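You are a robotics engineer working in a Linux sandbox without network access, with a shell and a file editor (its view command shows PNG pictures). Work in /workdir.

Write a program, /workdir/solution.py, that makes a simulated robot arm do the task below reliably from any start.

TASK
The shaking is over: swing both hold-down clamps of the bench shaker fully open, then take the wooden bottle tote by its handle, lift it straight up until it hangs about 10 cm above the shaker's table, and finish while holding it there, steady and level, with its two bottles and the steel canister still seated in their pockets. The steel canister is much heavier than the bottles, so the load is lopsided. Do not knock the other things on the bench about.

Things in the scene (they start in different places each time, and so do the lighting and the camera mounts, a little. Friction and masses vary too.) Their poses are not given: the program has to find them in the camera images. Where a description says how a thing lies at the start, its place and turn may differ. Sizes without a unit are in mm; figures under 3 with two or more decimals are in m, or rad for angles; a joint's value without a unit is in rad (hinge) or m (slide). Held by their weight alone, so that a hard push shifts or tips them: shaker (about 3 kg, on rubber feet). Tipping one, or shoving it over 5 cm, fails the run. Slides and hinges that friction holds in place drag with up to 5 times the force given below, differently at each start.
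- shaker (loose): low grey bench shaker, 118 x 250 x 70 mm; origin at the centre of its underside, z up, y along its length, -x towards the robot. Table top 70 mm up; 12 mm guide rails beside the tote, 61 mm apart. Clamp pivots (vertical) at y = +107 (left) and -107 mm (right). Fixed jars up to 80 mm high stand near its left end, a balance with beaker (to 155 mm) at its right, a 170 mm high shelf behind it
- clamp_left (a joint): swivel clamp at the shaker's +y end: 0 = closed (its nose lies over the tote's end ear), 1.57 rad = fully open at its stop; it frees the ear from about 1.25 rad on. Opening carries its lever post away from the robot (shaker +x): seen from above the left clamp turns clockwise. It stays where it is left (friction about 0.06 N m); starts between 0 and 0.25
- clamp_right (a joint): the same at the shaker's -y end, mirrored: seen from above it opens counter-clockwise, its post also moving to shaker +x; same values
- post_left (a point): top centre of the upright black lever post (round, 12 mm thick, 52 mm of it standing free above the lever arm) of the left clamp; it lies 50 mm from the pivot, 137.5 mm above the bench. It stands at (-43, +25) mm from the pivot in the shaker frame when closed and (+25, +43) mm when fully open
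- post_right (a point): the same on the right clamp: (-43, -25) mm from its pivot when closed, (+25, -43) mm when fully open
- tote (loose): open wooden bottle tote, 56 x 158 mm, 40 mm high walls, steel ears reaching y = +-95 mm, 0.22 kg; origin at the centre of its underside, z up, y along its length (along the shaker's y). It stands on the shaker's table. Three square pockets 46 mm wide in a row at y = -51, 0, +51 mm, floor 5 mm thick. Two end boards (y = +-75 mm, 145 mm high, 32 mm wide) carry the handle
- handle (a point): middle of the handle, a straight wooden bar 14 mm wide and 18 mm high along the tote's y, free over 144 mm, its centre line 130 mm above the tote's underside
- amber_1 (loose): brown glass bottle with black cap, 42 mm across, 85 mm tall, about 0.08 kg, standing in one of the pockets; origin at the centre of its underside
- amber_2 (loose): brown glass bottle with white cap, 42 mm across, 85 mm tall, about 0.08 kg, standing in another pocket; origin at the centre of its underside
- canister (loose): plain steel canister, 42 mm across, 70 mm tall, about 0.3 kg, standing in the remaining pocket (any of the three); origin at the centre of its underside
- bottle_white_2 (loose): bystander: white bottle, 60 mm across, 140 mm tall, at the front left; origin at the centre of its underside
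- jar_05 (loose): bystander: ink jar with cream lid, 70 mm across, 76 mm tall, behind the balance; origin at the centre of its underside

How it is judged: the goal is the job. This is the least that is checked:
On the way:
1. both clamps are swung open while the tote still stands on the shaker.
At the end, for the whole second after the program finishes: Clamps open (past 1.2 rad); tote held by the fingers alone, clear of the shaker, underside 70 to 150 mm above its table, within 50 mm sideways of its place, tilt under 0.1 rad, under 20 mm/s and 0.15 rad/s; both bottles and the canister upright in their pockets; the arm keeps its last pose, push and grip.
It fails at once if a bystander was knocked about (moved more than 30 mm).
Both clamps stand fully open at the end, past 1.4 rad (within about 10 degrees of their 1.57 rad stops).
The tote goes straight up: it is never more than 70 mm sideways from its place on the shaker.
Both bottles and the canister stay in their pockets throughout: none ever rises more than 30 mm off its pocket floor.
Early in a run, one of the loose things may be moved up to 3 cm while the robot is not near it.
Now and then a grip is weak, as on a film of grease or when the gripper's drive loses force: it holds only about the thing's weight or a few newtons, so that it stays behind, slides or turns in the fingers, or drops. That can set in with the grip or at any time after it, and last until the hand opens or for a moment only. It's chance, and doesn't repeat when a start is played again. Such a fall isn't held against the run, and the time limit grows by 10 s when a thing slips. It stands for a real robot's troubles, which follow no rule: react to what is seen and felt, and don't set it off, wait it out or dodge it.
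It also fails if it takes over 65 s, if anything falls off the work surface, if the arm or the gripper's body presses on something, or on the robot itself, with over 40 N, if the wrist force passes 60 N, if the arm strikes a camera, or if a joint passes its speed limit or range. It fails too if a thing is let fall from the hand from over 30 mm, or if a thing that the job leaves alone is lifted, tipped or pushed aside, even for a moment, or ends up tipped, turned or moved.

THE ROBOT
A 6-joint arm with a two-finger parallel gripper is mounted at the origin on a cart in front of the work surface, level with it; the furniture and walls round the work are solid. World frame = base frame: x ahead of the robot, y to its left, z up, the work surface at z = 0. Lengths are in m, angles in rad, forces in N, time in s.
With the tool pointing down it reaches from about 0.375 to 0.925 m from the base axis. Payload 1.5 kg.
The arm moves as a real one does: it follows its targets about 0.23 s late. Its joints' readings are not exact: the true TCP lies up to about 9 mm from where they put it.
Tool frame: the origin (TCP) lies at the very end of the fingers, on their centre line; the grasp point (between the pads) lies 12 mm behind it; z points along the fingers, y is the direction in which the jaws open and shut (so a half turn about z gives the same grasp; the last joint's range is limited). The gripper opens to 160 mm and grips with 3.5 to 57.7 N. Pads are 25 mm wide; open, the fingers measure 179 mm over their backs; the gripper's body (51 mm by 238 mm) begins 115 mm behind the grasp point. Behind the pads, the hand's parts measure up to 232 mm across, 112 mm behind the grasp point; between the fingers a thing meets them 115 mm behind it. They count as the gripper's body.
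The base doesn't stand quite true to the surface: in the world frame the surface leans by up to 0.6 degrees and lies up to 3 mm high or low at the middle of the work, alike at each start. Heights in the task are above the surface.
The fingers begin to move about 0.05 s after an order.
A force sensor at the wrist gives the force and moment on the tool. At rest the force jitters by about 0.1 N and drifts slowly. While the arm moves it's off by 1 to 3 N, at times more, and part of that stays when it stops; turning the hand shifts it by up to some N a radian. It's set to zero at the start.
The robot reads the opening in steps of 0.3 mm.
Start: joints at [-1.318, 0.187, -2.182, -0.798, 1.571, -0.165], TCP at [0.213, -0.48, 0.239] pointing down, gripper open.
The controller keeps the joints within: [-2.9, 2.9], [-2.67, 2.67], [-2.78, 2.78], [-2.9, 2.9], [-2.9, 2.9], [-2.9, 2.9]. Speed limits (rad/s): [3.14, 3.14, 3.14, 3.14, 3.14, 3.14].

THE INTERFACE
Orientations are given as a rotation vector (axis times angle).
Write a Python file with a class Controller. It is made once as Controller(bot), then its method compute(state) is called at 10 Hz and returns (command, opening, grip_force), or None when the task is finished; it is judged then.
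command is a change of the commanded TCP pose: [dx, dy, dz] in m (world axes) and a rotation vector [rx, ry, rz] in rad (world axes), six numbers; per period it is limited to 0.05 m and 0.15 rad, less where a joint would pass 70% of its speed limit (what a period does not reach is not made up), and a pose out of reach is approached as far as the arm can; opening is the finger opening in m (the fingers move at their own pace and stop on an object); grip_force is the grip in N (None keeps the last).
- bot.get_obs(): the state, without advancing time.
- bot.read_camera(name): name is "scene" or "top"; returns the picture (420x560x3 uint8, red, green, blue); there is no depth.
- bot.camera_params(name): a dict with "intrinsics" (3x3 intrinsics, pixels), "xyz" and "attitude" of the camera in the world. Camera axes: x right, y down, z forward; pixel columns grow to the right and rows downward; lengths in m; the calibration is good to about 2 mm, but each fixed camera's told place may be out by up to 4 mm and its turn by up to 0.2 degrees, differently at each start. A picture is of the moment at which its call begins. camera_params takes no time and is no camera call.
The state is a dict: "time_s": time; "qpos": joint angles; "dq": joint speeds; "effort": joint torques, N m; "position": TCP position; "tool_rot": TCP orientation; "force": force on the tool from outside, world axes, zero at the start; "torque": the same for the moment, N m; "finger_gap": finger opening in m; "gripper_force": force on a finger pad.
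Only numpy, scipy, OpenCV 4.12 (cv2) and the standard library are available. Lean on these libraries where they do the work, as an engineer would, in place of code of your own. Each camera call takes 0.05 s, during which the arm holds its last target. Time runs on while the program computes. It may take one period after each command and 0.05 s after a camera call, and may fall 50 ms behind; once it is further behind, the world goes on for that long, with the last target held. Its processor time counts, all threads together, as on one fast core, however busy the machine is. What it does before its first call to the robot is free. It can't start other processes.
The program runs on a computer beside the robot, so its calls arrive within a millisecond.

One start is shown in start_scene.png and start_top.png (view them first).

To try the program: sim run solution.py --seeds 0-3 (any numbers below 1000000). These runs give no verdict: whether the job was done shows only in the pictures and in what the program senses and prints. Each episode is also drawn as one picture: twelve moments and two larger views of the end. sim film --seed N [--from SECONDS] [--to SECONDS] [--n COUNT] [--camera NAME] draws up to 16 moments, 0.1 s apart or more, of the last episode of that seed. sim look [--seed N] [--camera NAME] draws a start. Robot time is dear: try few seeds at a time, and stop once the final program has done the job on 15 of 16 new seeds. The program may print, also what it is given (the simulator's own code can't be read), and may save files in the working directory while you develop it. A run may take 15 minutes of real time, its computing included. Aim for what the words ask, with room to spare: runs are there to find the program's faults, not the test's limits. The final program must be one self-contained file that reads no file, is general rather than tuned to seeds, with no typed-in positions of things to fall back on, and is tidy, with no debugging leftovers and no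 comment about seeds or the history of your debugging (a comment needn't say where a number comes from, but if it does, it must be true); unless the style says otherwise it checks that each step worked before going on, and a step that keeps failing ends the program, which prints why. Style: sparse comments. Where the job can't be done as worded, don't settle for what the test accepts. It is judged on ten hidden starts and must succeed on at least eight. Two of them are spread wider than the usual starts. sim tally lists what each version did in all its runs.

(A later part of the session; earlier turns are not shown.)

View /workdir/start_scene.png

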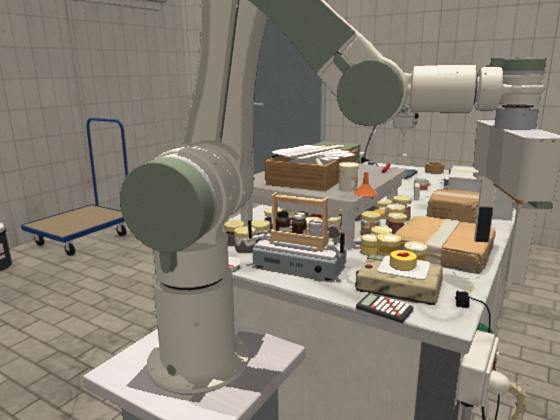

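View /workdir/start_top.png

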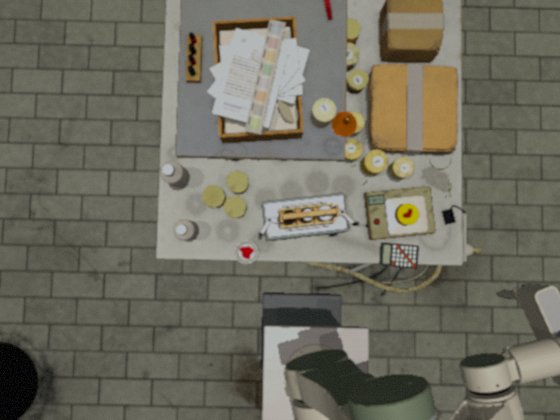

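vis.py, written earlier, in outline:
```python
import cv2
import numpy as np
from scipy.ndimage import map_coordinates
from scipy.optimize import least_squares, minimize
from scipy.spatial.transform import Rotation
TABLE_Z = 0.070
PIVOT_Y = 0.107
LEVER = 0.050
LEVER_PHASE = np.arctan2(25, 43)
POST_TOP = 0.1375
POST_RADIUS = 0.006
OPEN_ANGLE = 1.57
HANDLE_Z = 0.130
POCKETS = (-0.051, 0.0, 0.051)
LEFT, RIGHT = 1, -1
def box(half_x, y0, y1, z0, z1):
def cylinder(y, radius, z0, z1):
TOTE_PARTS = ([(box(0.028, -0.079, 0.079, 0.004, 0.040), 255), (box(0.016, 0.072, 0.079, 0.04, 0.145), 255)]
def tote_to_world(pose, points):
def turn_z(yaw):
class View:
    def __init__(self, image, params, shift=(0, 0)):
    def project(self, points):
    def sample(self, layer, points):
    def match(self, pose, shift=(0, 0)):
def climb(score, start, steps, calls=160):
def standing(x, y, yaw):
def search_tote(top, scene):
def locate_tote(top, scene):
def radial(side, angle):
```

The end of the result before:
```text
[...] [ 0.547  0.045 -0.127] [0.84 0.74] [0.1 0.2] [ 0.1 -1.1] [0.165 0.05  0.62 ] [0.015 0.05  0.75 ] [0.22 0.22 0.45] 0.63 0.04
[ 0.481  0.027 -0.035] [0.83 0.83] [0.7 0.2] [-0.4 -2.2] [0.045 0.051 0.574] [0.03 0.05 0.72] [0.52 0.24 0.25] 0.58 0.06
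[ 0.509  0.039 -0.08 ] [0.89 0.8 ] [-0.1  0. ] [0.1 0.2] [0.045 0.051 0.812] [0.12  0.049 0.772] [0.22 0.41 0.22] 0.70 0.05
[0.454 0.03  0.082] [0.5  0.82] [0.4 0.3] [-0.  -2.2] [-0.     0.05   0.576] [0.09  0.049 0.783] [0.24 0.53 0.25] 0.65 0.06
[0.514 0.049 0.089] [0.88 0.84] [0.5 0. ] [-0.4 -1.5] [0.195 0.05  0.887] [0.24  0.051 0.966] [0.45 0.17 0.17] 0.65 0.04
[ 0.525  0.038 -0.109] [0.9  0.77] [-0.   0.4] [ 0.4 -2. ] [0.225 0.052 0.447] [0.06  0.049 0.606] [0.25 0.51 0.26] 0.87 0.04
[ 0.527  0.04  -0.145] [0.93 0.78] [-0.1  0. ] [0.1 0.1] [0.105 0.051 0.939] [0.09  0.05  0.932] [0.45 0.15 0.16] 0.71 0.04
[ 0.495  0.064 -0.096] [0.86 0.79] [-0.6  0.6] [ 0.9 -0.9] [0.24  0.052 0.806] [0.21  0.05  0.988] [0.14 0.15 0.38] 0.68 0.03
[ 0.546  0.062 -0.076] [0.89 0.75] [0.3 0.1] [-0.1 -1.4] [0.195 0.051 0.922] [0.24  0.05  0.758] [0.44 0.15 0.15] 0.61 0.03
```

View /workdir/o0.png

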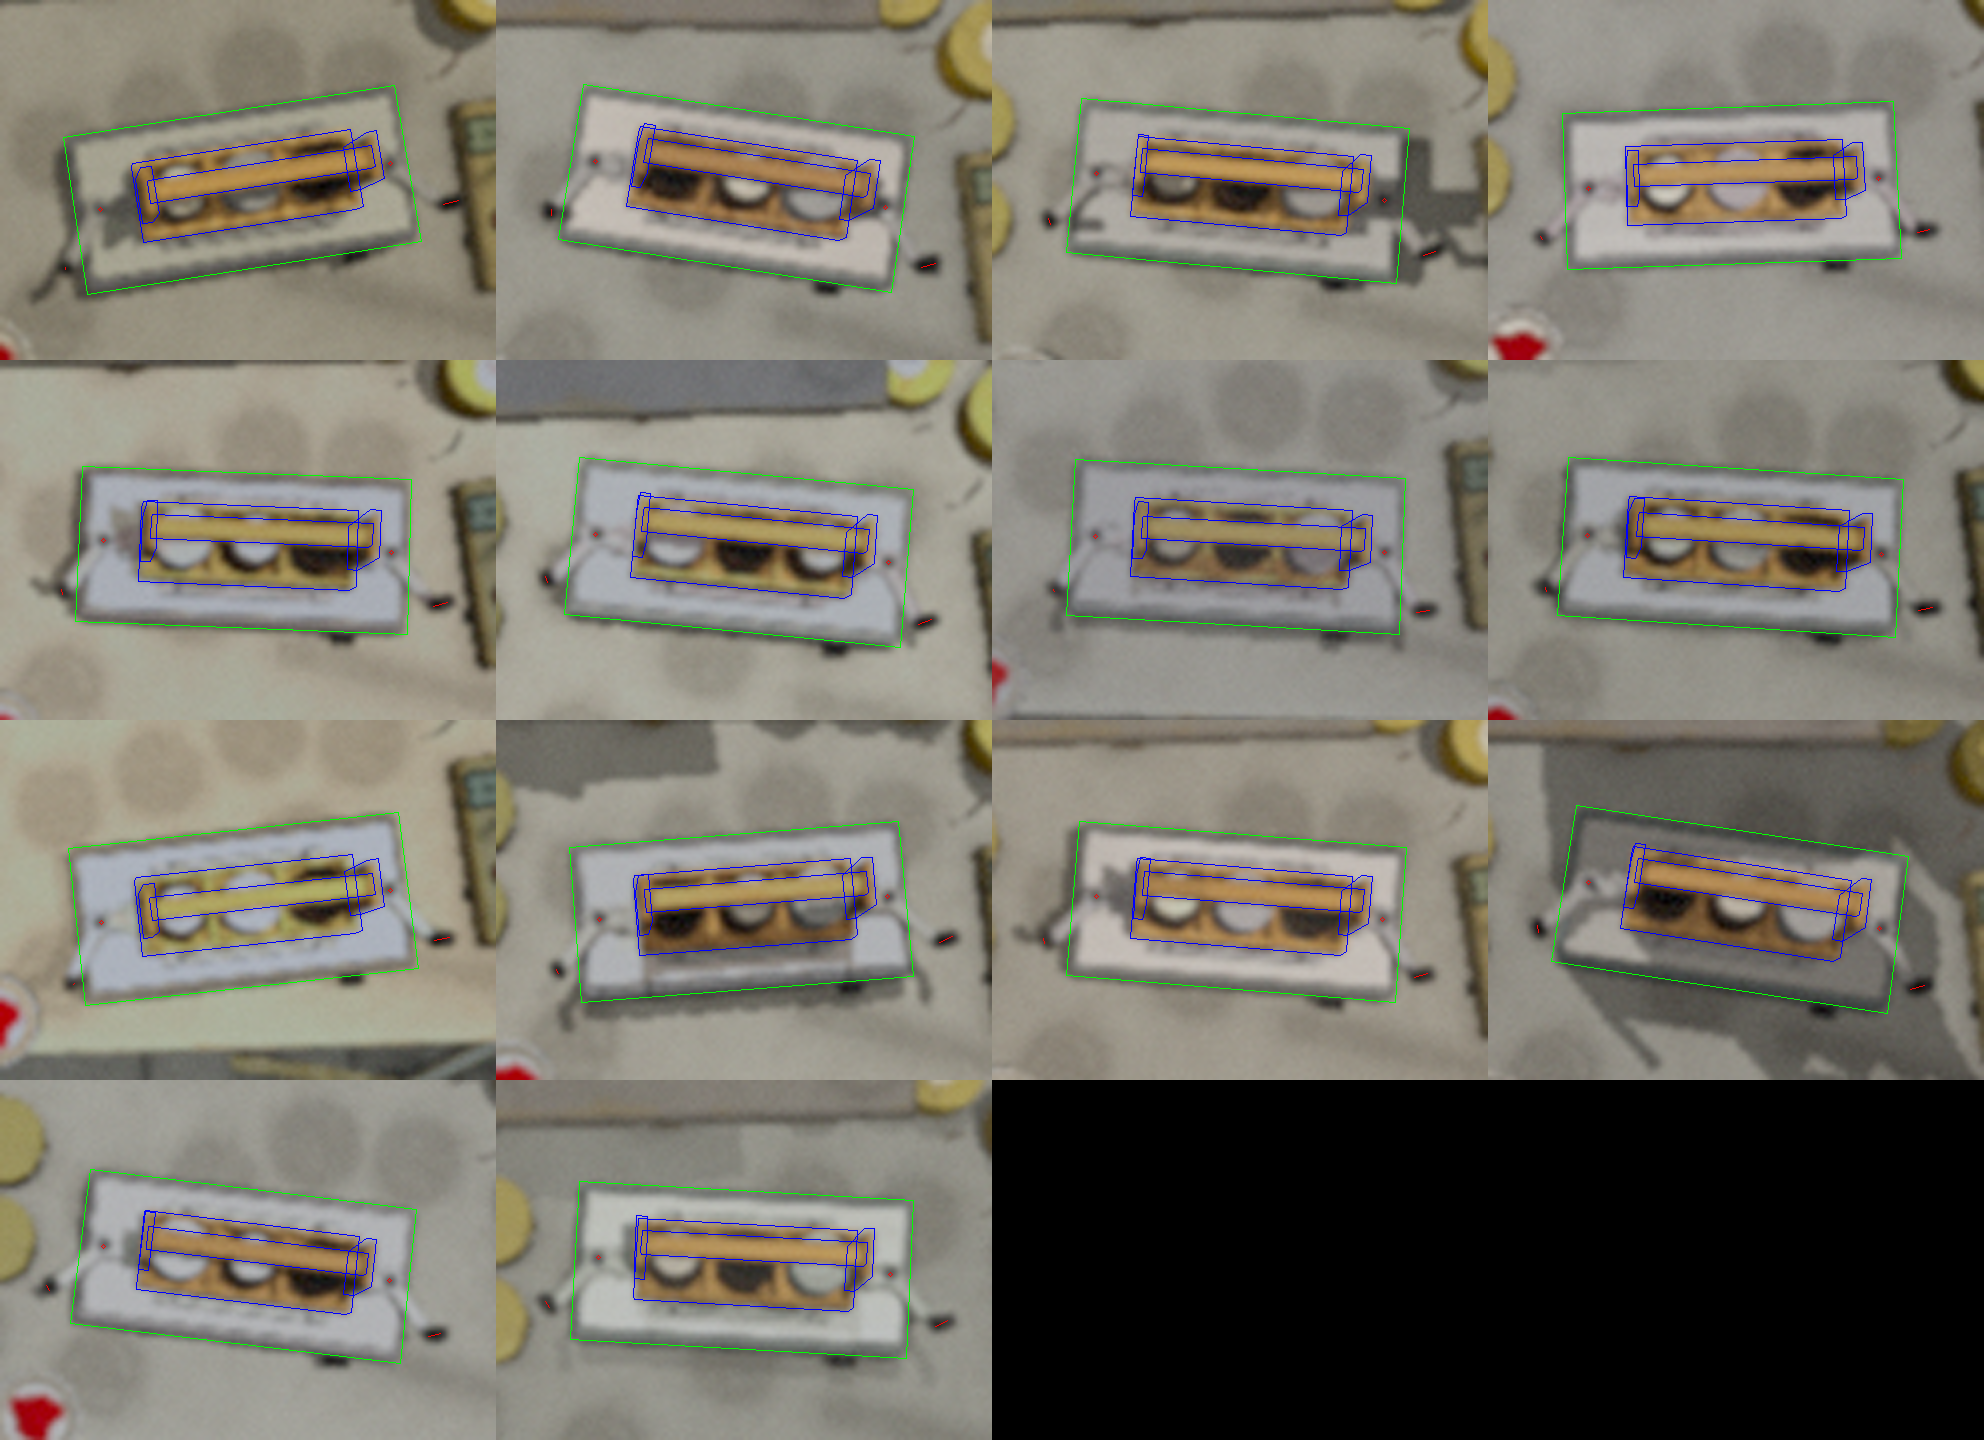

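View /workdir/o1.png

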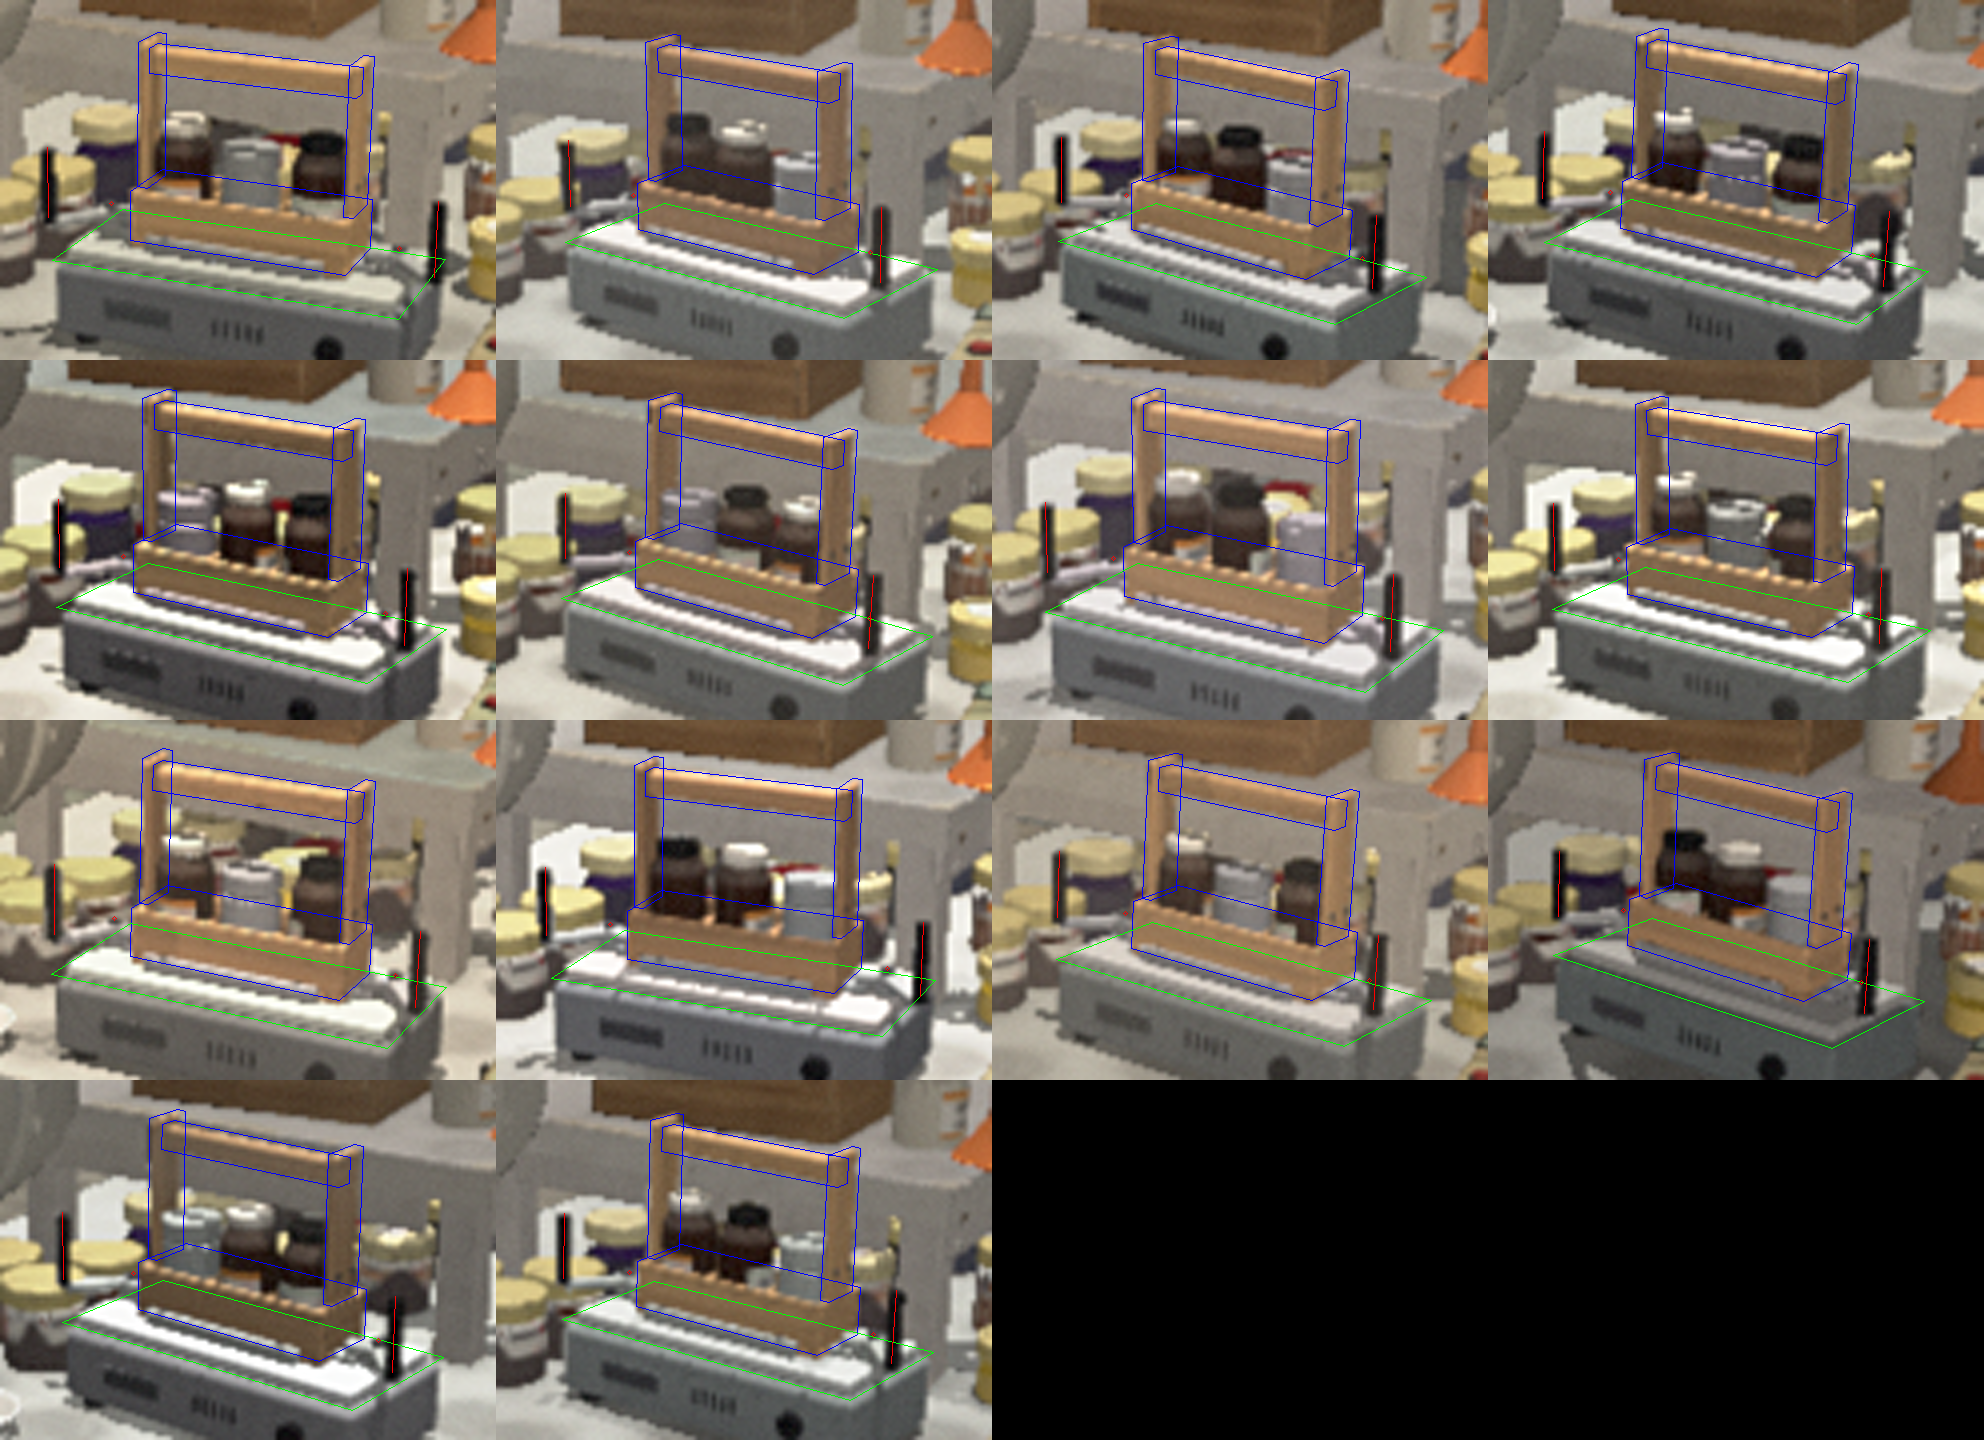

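```bash
cd /workdir; cat > ctl1.py <<'E'

import pickle,time
def pointing_down(jaw):
    c, s = np.cos(jaw), np.sin(jaw)
    return Rotation.from_matrix([[-s, c, 0], [c, s, 0], [0, 0, -1]])

def heading(a): return np.array([np.cos(a),np.sin(a),0])

class Controller:
    def __init__(self, bot):
        self.bot = bot
        self.opening, self.grip = 0.044, 3.5
        self.steps = self.job()
        self.log=[];self.tag='';self.pics=[]

    def compute(self, state):
        self.state = state
        c = next(self.steps, None)
        self.log.append((self.tag,dict(state),self.goal.copy(),self.jaw,self.opening))
        if c is None:
            pickle.dump((self.log,self.pics),open('/workdir/data/r_%d.pkl'%time.time_ns(),'wb'))
            return None
        return c, self.opening, self.grip

    def snap(self):
        d={n:(self.bot.read_camera(n),self.bot.camera_params(n)) for n in ("top","scene")}
        self.pics.append((self.tag,d))
        return View(*d['top']),View(*d['scene'])

    def step(self, goal, jaw):
        c=np.r_[goal-self.goal,0,0,jaw-self.jaw]
        self.goal,self.jaw=np.array(goal),jaw
        yield c
    def wait(self,n):
        for _ in range(n): yield np.zeros(6)
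    def move(self, goal, jaw, speed=0.25):
        p0,j0=self.goal,self.jaw
        n=int(np.ceil(max(np.linalg.norm(goal-p0)/speed,abs(jaw-j0)/0.9,0.3)*10))
        for s in (1-np.cos(np.arange(1,n+1)/n*np.pi))/2:
            yield from self.step(p0+s*(goal-p0),j0+s*(jaw-j0))
    def settle(self):
        yield from self.wait(5)
        e=self.goal-self.state['position']
        r=(pointing_down(self.jaw)*Rotation.from_rotvec(self.state['tool_rot']).inv()).as_rotvec()
        print(self.tag,'settle',(e*1e3).round(1),r.round(4),self.state['qpos'].round(2))
        yield np.r_[e,r]
    def probe(self,width):
        yield from self.wait(5)
        f0=self.state['force'].copy()
        ax=heading(self.jaw); o=self.opening
        for _ in range(25):
            self.opening=max(self.opening-0.003,0.004)
            yield from self.wait(1)
            f=(self.state['force']-f0)@ax
            if abs(f)>0.8 or self.state['finger_gap']-self.opening>0.006: break
        off=-np.sign(f)*(self.state['finger_gap']-width)/2
        print(self.tag,'probe',f.round(2),self.state['finger_gap'],round(off*1e3,1))
        self.opening=o
        return off*ax
    def job(self):
        self.goal=self.state['position'].copy()
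        y=Rotation.from_rotvec(self.state['tool_rot']).as_matrix()[:,1]
        self.jaw=np.arctan2(y[1],y[0])
        top,sc=self.snap()
        pose,q=locate_tote(top,sc)
        posts={s:locate_post([top,sc],pose,s) for s in (1,-1)}
        print(pose,q,posts)
        R=turn_z(pose[3]); e=np.zeros(3)
        yield from self.move(self.goal+[0,0,.08],self.jaw)
        for side in (RIGHT,LEFT):
            a0=posts[side][0]
            def post(a,z): return R@(radial(side,a)*LEVER+[0,side*PIVOT_Y,0])+[*pose[:2],z]+e
            def rad(a): return pose[3]-side*(a+LEVER_PHASE)-(np.pi if side==RIGHT else 0)
            self.tag='hover%d'%side
            self.opening=0.044
            yield from self.move(post(a0,0.26),rad(a0))
            yield from self.settle()
            self.snap()
            self.tag='down%d'%side
            yield from self.move(post(a0,0.115),rad(a0),0.1)
            yield from self.settle()
            self.tag='radial%d'%side
            self.snap()
            e=e+(yield from self.probe(0.012))
            yield from self.wait(2)
            self.tag='turn%d'%side
            yield from self.move(post(a0,0.115),rad(a0)+np.pi/2)
            self.tag='tang%d'%side
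            e=e+(yield from self.probe(0.012))
            print('e',e*1e3)
            self.opening=0.036
            self.tag='arc%d'%side
            def push(a): return post(a,0.115)+R@radial(side,a+np.pi/2)*0.012
            yield from self.move(push(a0-0.05),rad(a0)+np.pi/2,0.03)
            for a in np.linspace(a0,1.45,24):
                yield from self.step(push(a),rad(a)+np.pi/2)
            yield from self.wait(5)
            self.tag='stop%d'%side
            self.snap()
            self.grip=5
            for _ in range(14):
                self.opening-=0.002
                yield from self.wait(1)
                if np.linalg.norm(self.state['force'][:2])>10: break
            self.opening=0.044;self.grip=3.5
            yield from self.wait(3)
            self.tag='up%d'%side
            yield from self.move(self.goal*[1,1,0]+[0,0,.26],self.jaw,0.15)
        self.tag='hoverh'
        can=np.argmax([float(np.median(sc.sample(sc.value,tote_to_world(pose,np.array([(-0.019,y+dy,z) for dy in (-.008,0,.008) for z in (.055,.06,.065)]))))) for y in POCKETS])
        h=tote_to_world(pose,np.array([0,POCKETS[can]*.22/.68,HANDLE_Z-0.014]))+e
        yield from self.move(h+[0,0,.06],pose[3])
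        yield from self.settle()
        self.snap()
        yield from self.move(h,pose[3],0.1)
        self.tag='probeh'
        h=h+(yield from self.probe(0.014))
        yield from self.move(h,pose[3],0.1)
        yield from self.wait(3)
        self.tag='grip'
        self.snap()
        self.opening=0;self.grip=45
        yield from self.wait(8)
        self.snap()
        self.tag='lift'
        yield from self.move(h+[0,0,.1],pose[3],0.05)
        yield from self.wait(12)
        self.snap()
E
cat vis.py ctl1.py > exp.py; sim run exp.py --seeds 0
cat > lg.py <<'E'
import pickle,glob,sys,numpy as np
np.set_printoptions(suppress=True,linewidth=200)
L,P=pickle.load(open(sorted(glob.glob('data/r_*'))[int(sys.argv[1])],'rb'))
for tag,s,g,j,o in L:
    if len(sys.argv)>2 and not (float(sys.argv[2])<=s['time_s']<=float(sys.argv[3])): continue
    print('%5.1f %-8s'%(s['time_s'],tag),(s['position']*1e3).round(1),((g-s['position'])*1e3).round(1),'F',s['force'].round(1),'T',s['torque'].round(2),'o %.1f g %.1f f %.1f'%(o*1e3,s['finger_gap']*1e3,s['gripper_force']))
E
python3 lg.py -1 3 21; ls pics
```

```text
seed 0: stopped at 26.87 s: the arm or the gripper's body pressed on something with over 40 N (gripper body/arm wrist3 on wood_tray_c4) (26.87 s, 0.57 s of it while the program computed)
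  peaks (forces smoothed over 0.04 s; joint_speed as a share of its limit): {'wrist_N': 42.91, 'joint_speed': 0.56}
  printed:
    [ 0.53849745  0.03324183  0.07       -0.15338007  0.        ] (np.float64(0.9118889570236206), np.float64(0.7323607802391052)) {1: (np.float64(-0.03000000000000011), np.float64(0.051000000000000004), np.float64(0.5050857682201144)), -1: (np.float64(0.1799999999999997), np.float64(0.051000000000000004), np.float64(0.8259599218355058))}
    hover-1 settle [-0.9  6.3 -4.9] [-0.0001 -0.0001  0.001 ] [-0.39  0.06 -2.23 -0.72  1.57  0.63]
    down-1 settle [-0.9 -0.5 -0.6] [ 0.0006  0.0012 -0.0011] [-0.38  0.47 -2.41 -1.32  1.57  0.64]
    radial-1 probe 3.97 0.018428 -3.2
    tang-1 probe -4.75 0.02439 6.2
    e [ 5.98972435 -3.58204176  0.        ]
    hover1 settle [0.6 0.7 0.6] [ 0.0011 -0.0001 -0.0014] [ 0.15  0.19 -2.09 -0.71  1.57 -0.77]
    down1 settle [-0.5 -0.9 -0.6] [0.     0.0011 0.0015] [ 0.15  0.53 -2.24 -1.2   1.57 -0.77]
    radial1 probe -1.62 0.042275999999999994 15.1
    tang1 probe 0.13 0.004064999999999999 4.0
    e [20.44187386 -9.58499726  0.        ]
seed 0 drawn, picture: /workdir/pics/film_15_0.png
1 run
film_15_0.png
look_1.png
Traceback (most recent call last):
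  File "/workdir/lg.py", line 3, in <module>
    L,P=pickle.load(open(sorted(glob.glob('data/r_*'))[int(sys.argv[1])],'rb'))
                         ~~~~~~~~~~~~~~~~~~~~~~~~~~~~~^^^^^^^^^^^^^^^^^^
IndexError: list index out of range
```

View /workdir/pics/film_15_0.png

```bash
cd /workdir; sim film --seed 0 --from 17 --to 26.8 --n 12; sim film --seed 0 --from 17 --to 26.8 --n 6 --camera top
```

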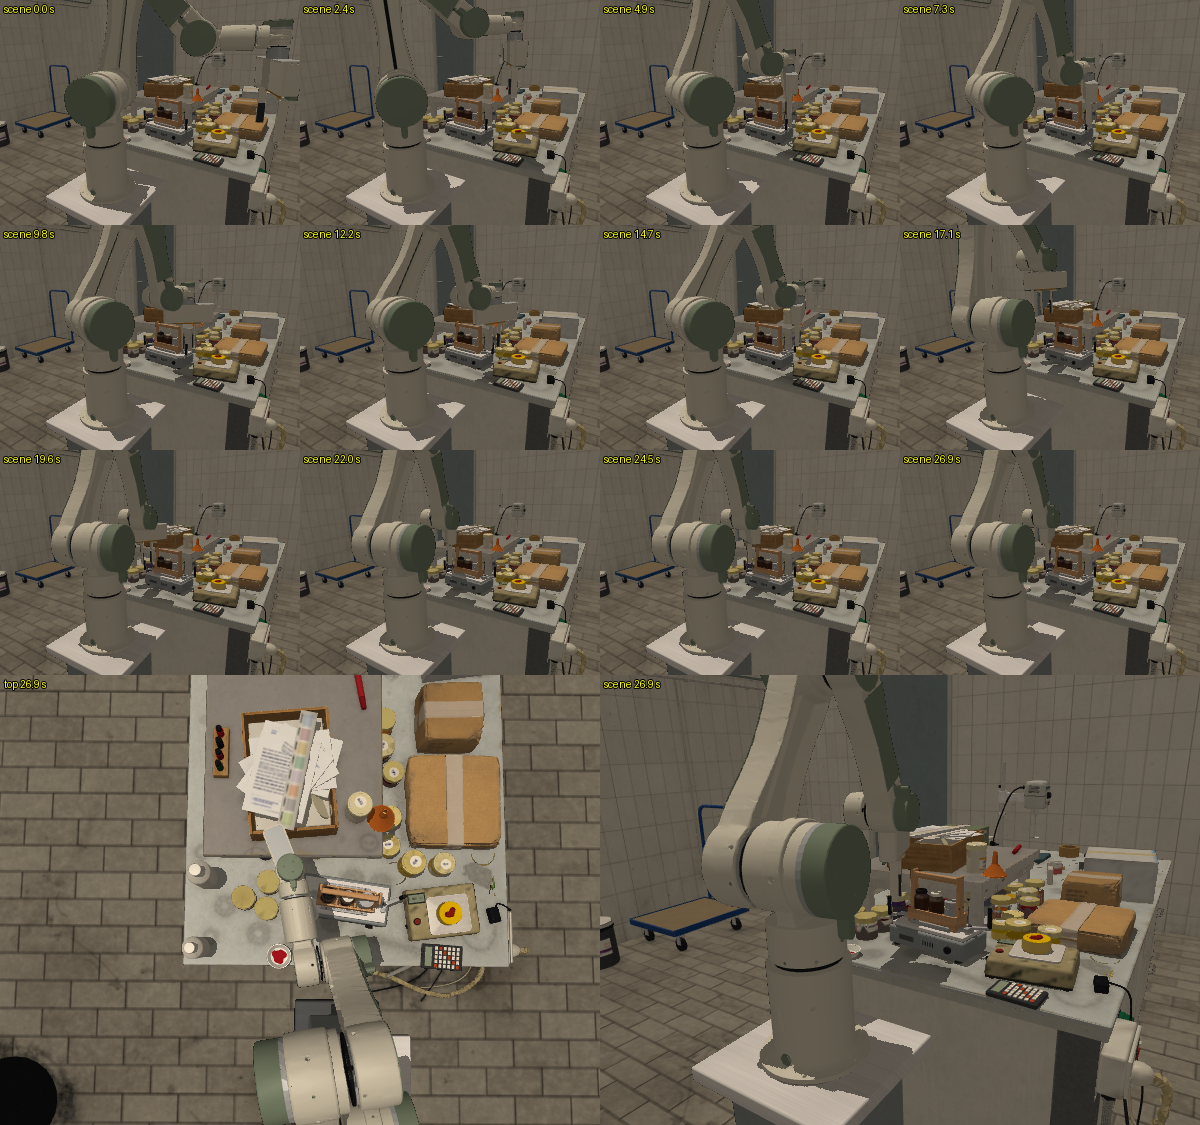

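```text
picture: /workdir/pics/part_0_0.png
picture: /workdir/pics/part_1_0.png
```

```bash
cd /workdir; cat > t2.py <<'E'
import pickle,glob
from vis import *
D=[pickle.load(open(f,'rb')) for f in sorted(glob.glob('data/g_*'))]
ims=[]
for d in (D[1],D[8],D[12]):
    top=View(*d['top'])
    row=[]
    for z in (0.25,):
        g=np.mgrid[0.95:0.35:-0.001,0.35:-0.3:-0.001].transpose(1,2,0)
        uv=top.project(np.dstack([g,np.full(g.shape[:2],z)])).astype(np.float32)
        im=cv2.remap(d['top'][0][...,::-1].copy(),uv[...,0],uv[...,1],cv2.INTER_CUBIC)
        for i in range(0,600,50): cv2.line(im,(0,i),(650,i),(255,0,0)); cv2.putText(im,'%d'%(950-i),(0,i),0,.4,(0,0,255))
        for i in range(0,650,50): cv2.line(im,(i,0),(i,600),(255,0,0)); cv2.putText(im,'%d'%(350-i),(i,590),0,.4,(0,0,255))
    ims.append(im)
d=D[1];sc=View(*d['scene'])
im=cv2.resize(d['scene'][0][90:290,235:560,::-1],None,fx=6,fy=6,interpolation=cv2.INTER_CUBIC)
for z in (.17,.22,.25):
    a=np.int32((sc.project(np.array([[.71,.0,z],[.71,.25,z]]))-[235,90]+.5)*6); cv2.line(im,tuple(a[0]),tuple(a[1]),(255,0,0))
cv2.imwrite('z.png',np.vstack([np.hstack(ims),im]))
E
python3 t2.py
```

View /workdir/z.png

View /workdir/pics/part_0_0.png

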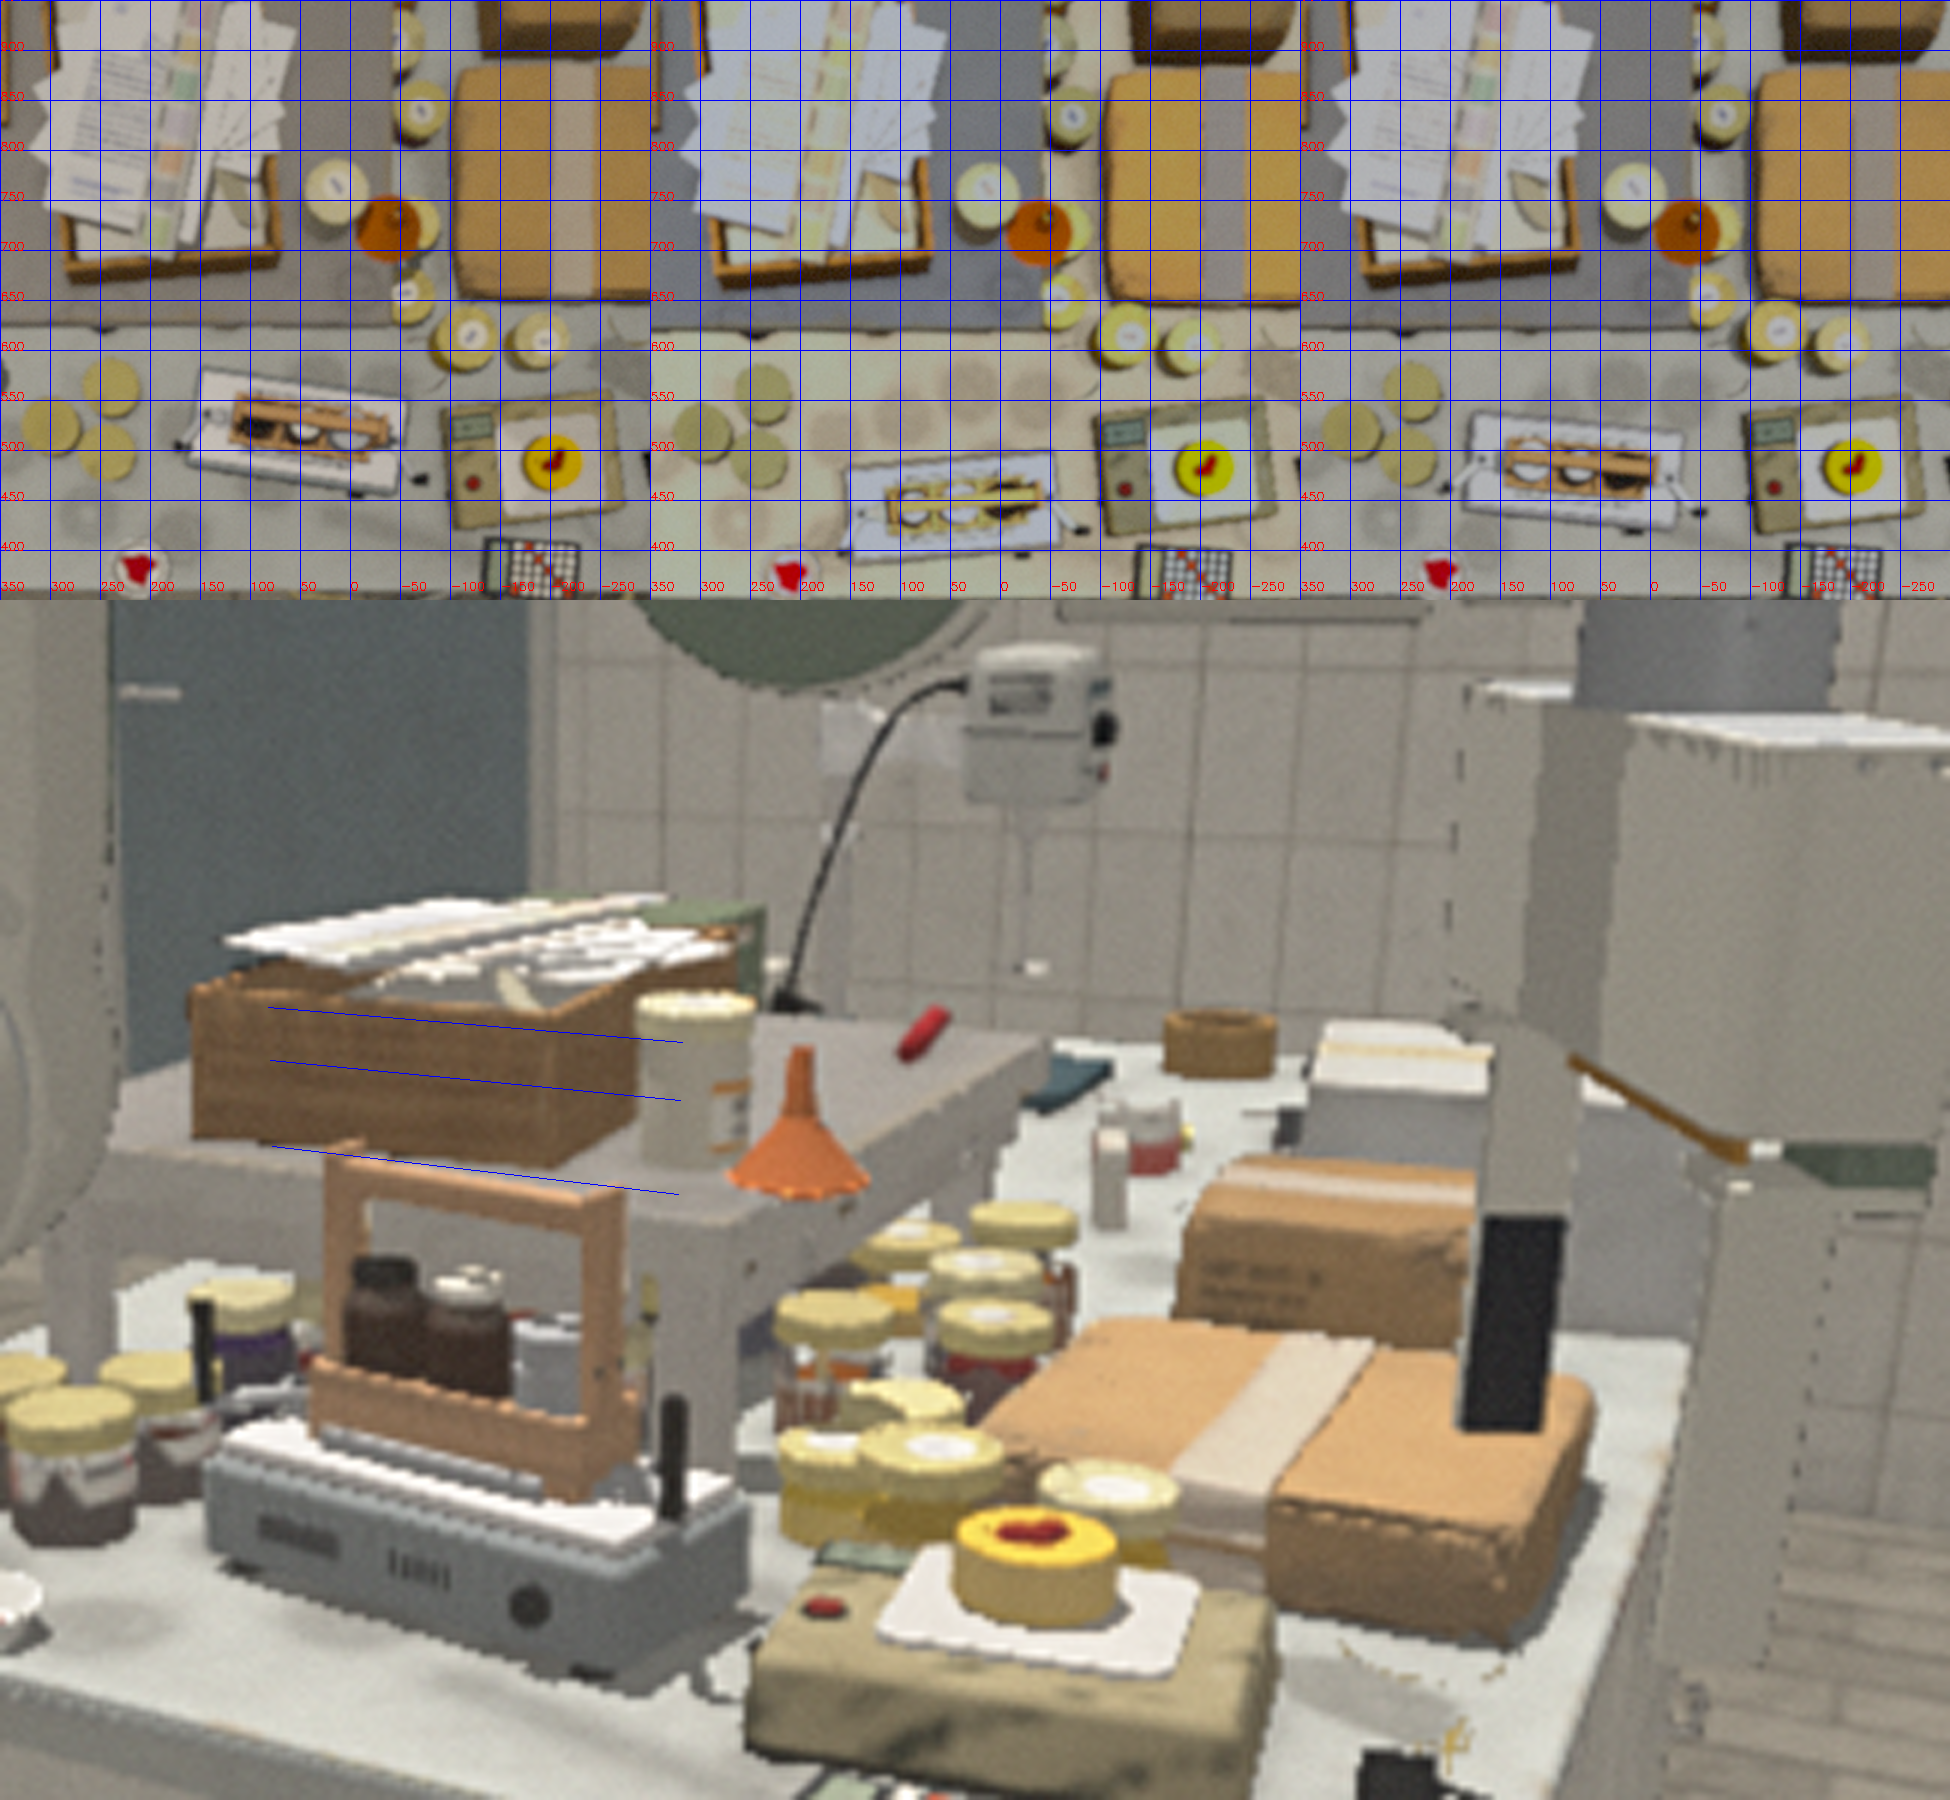

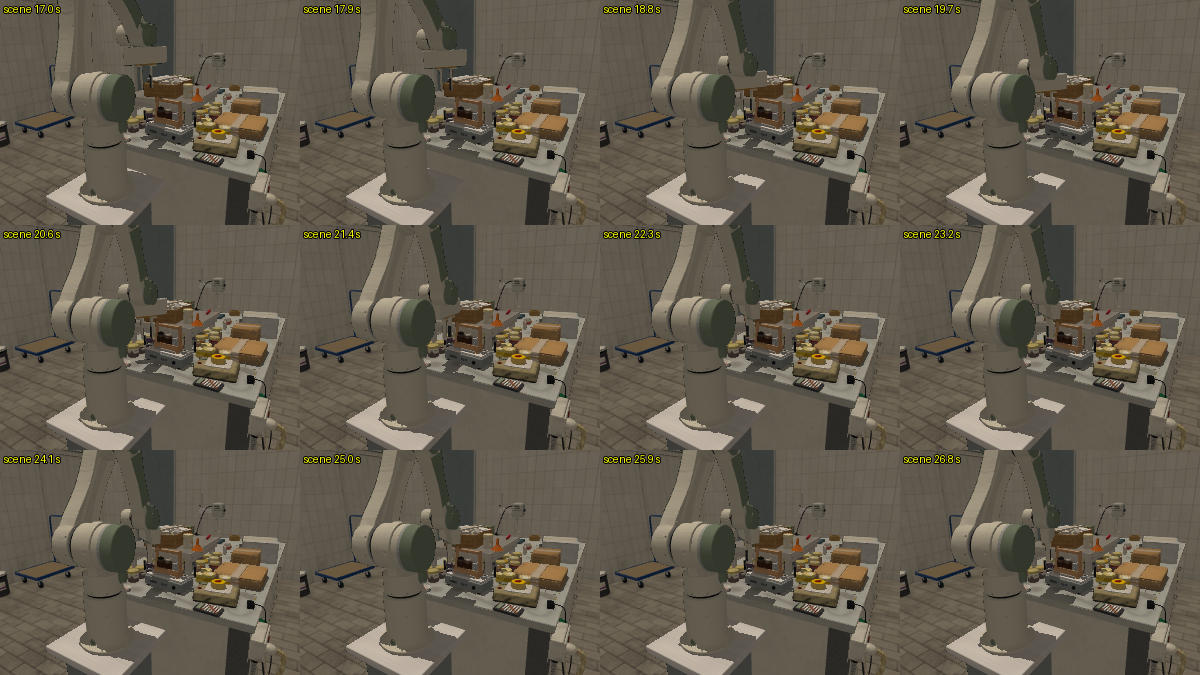

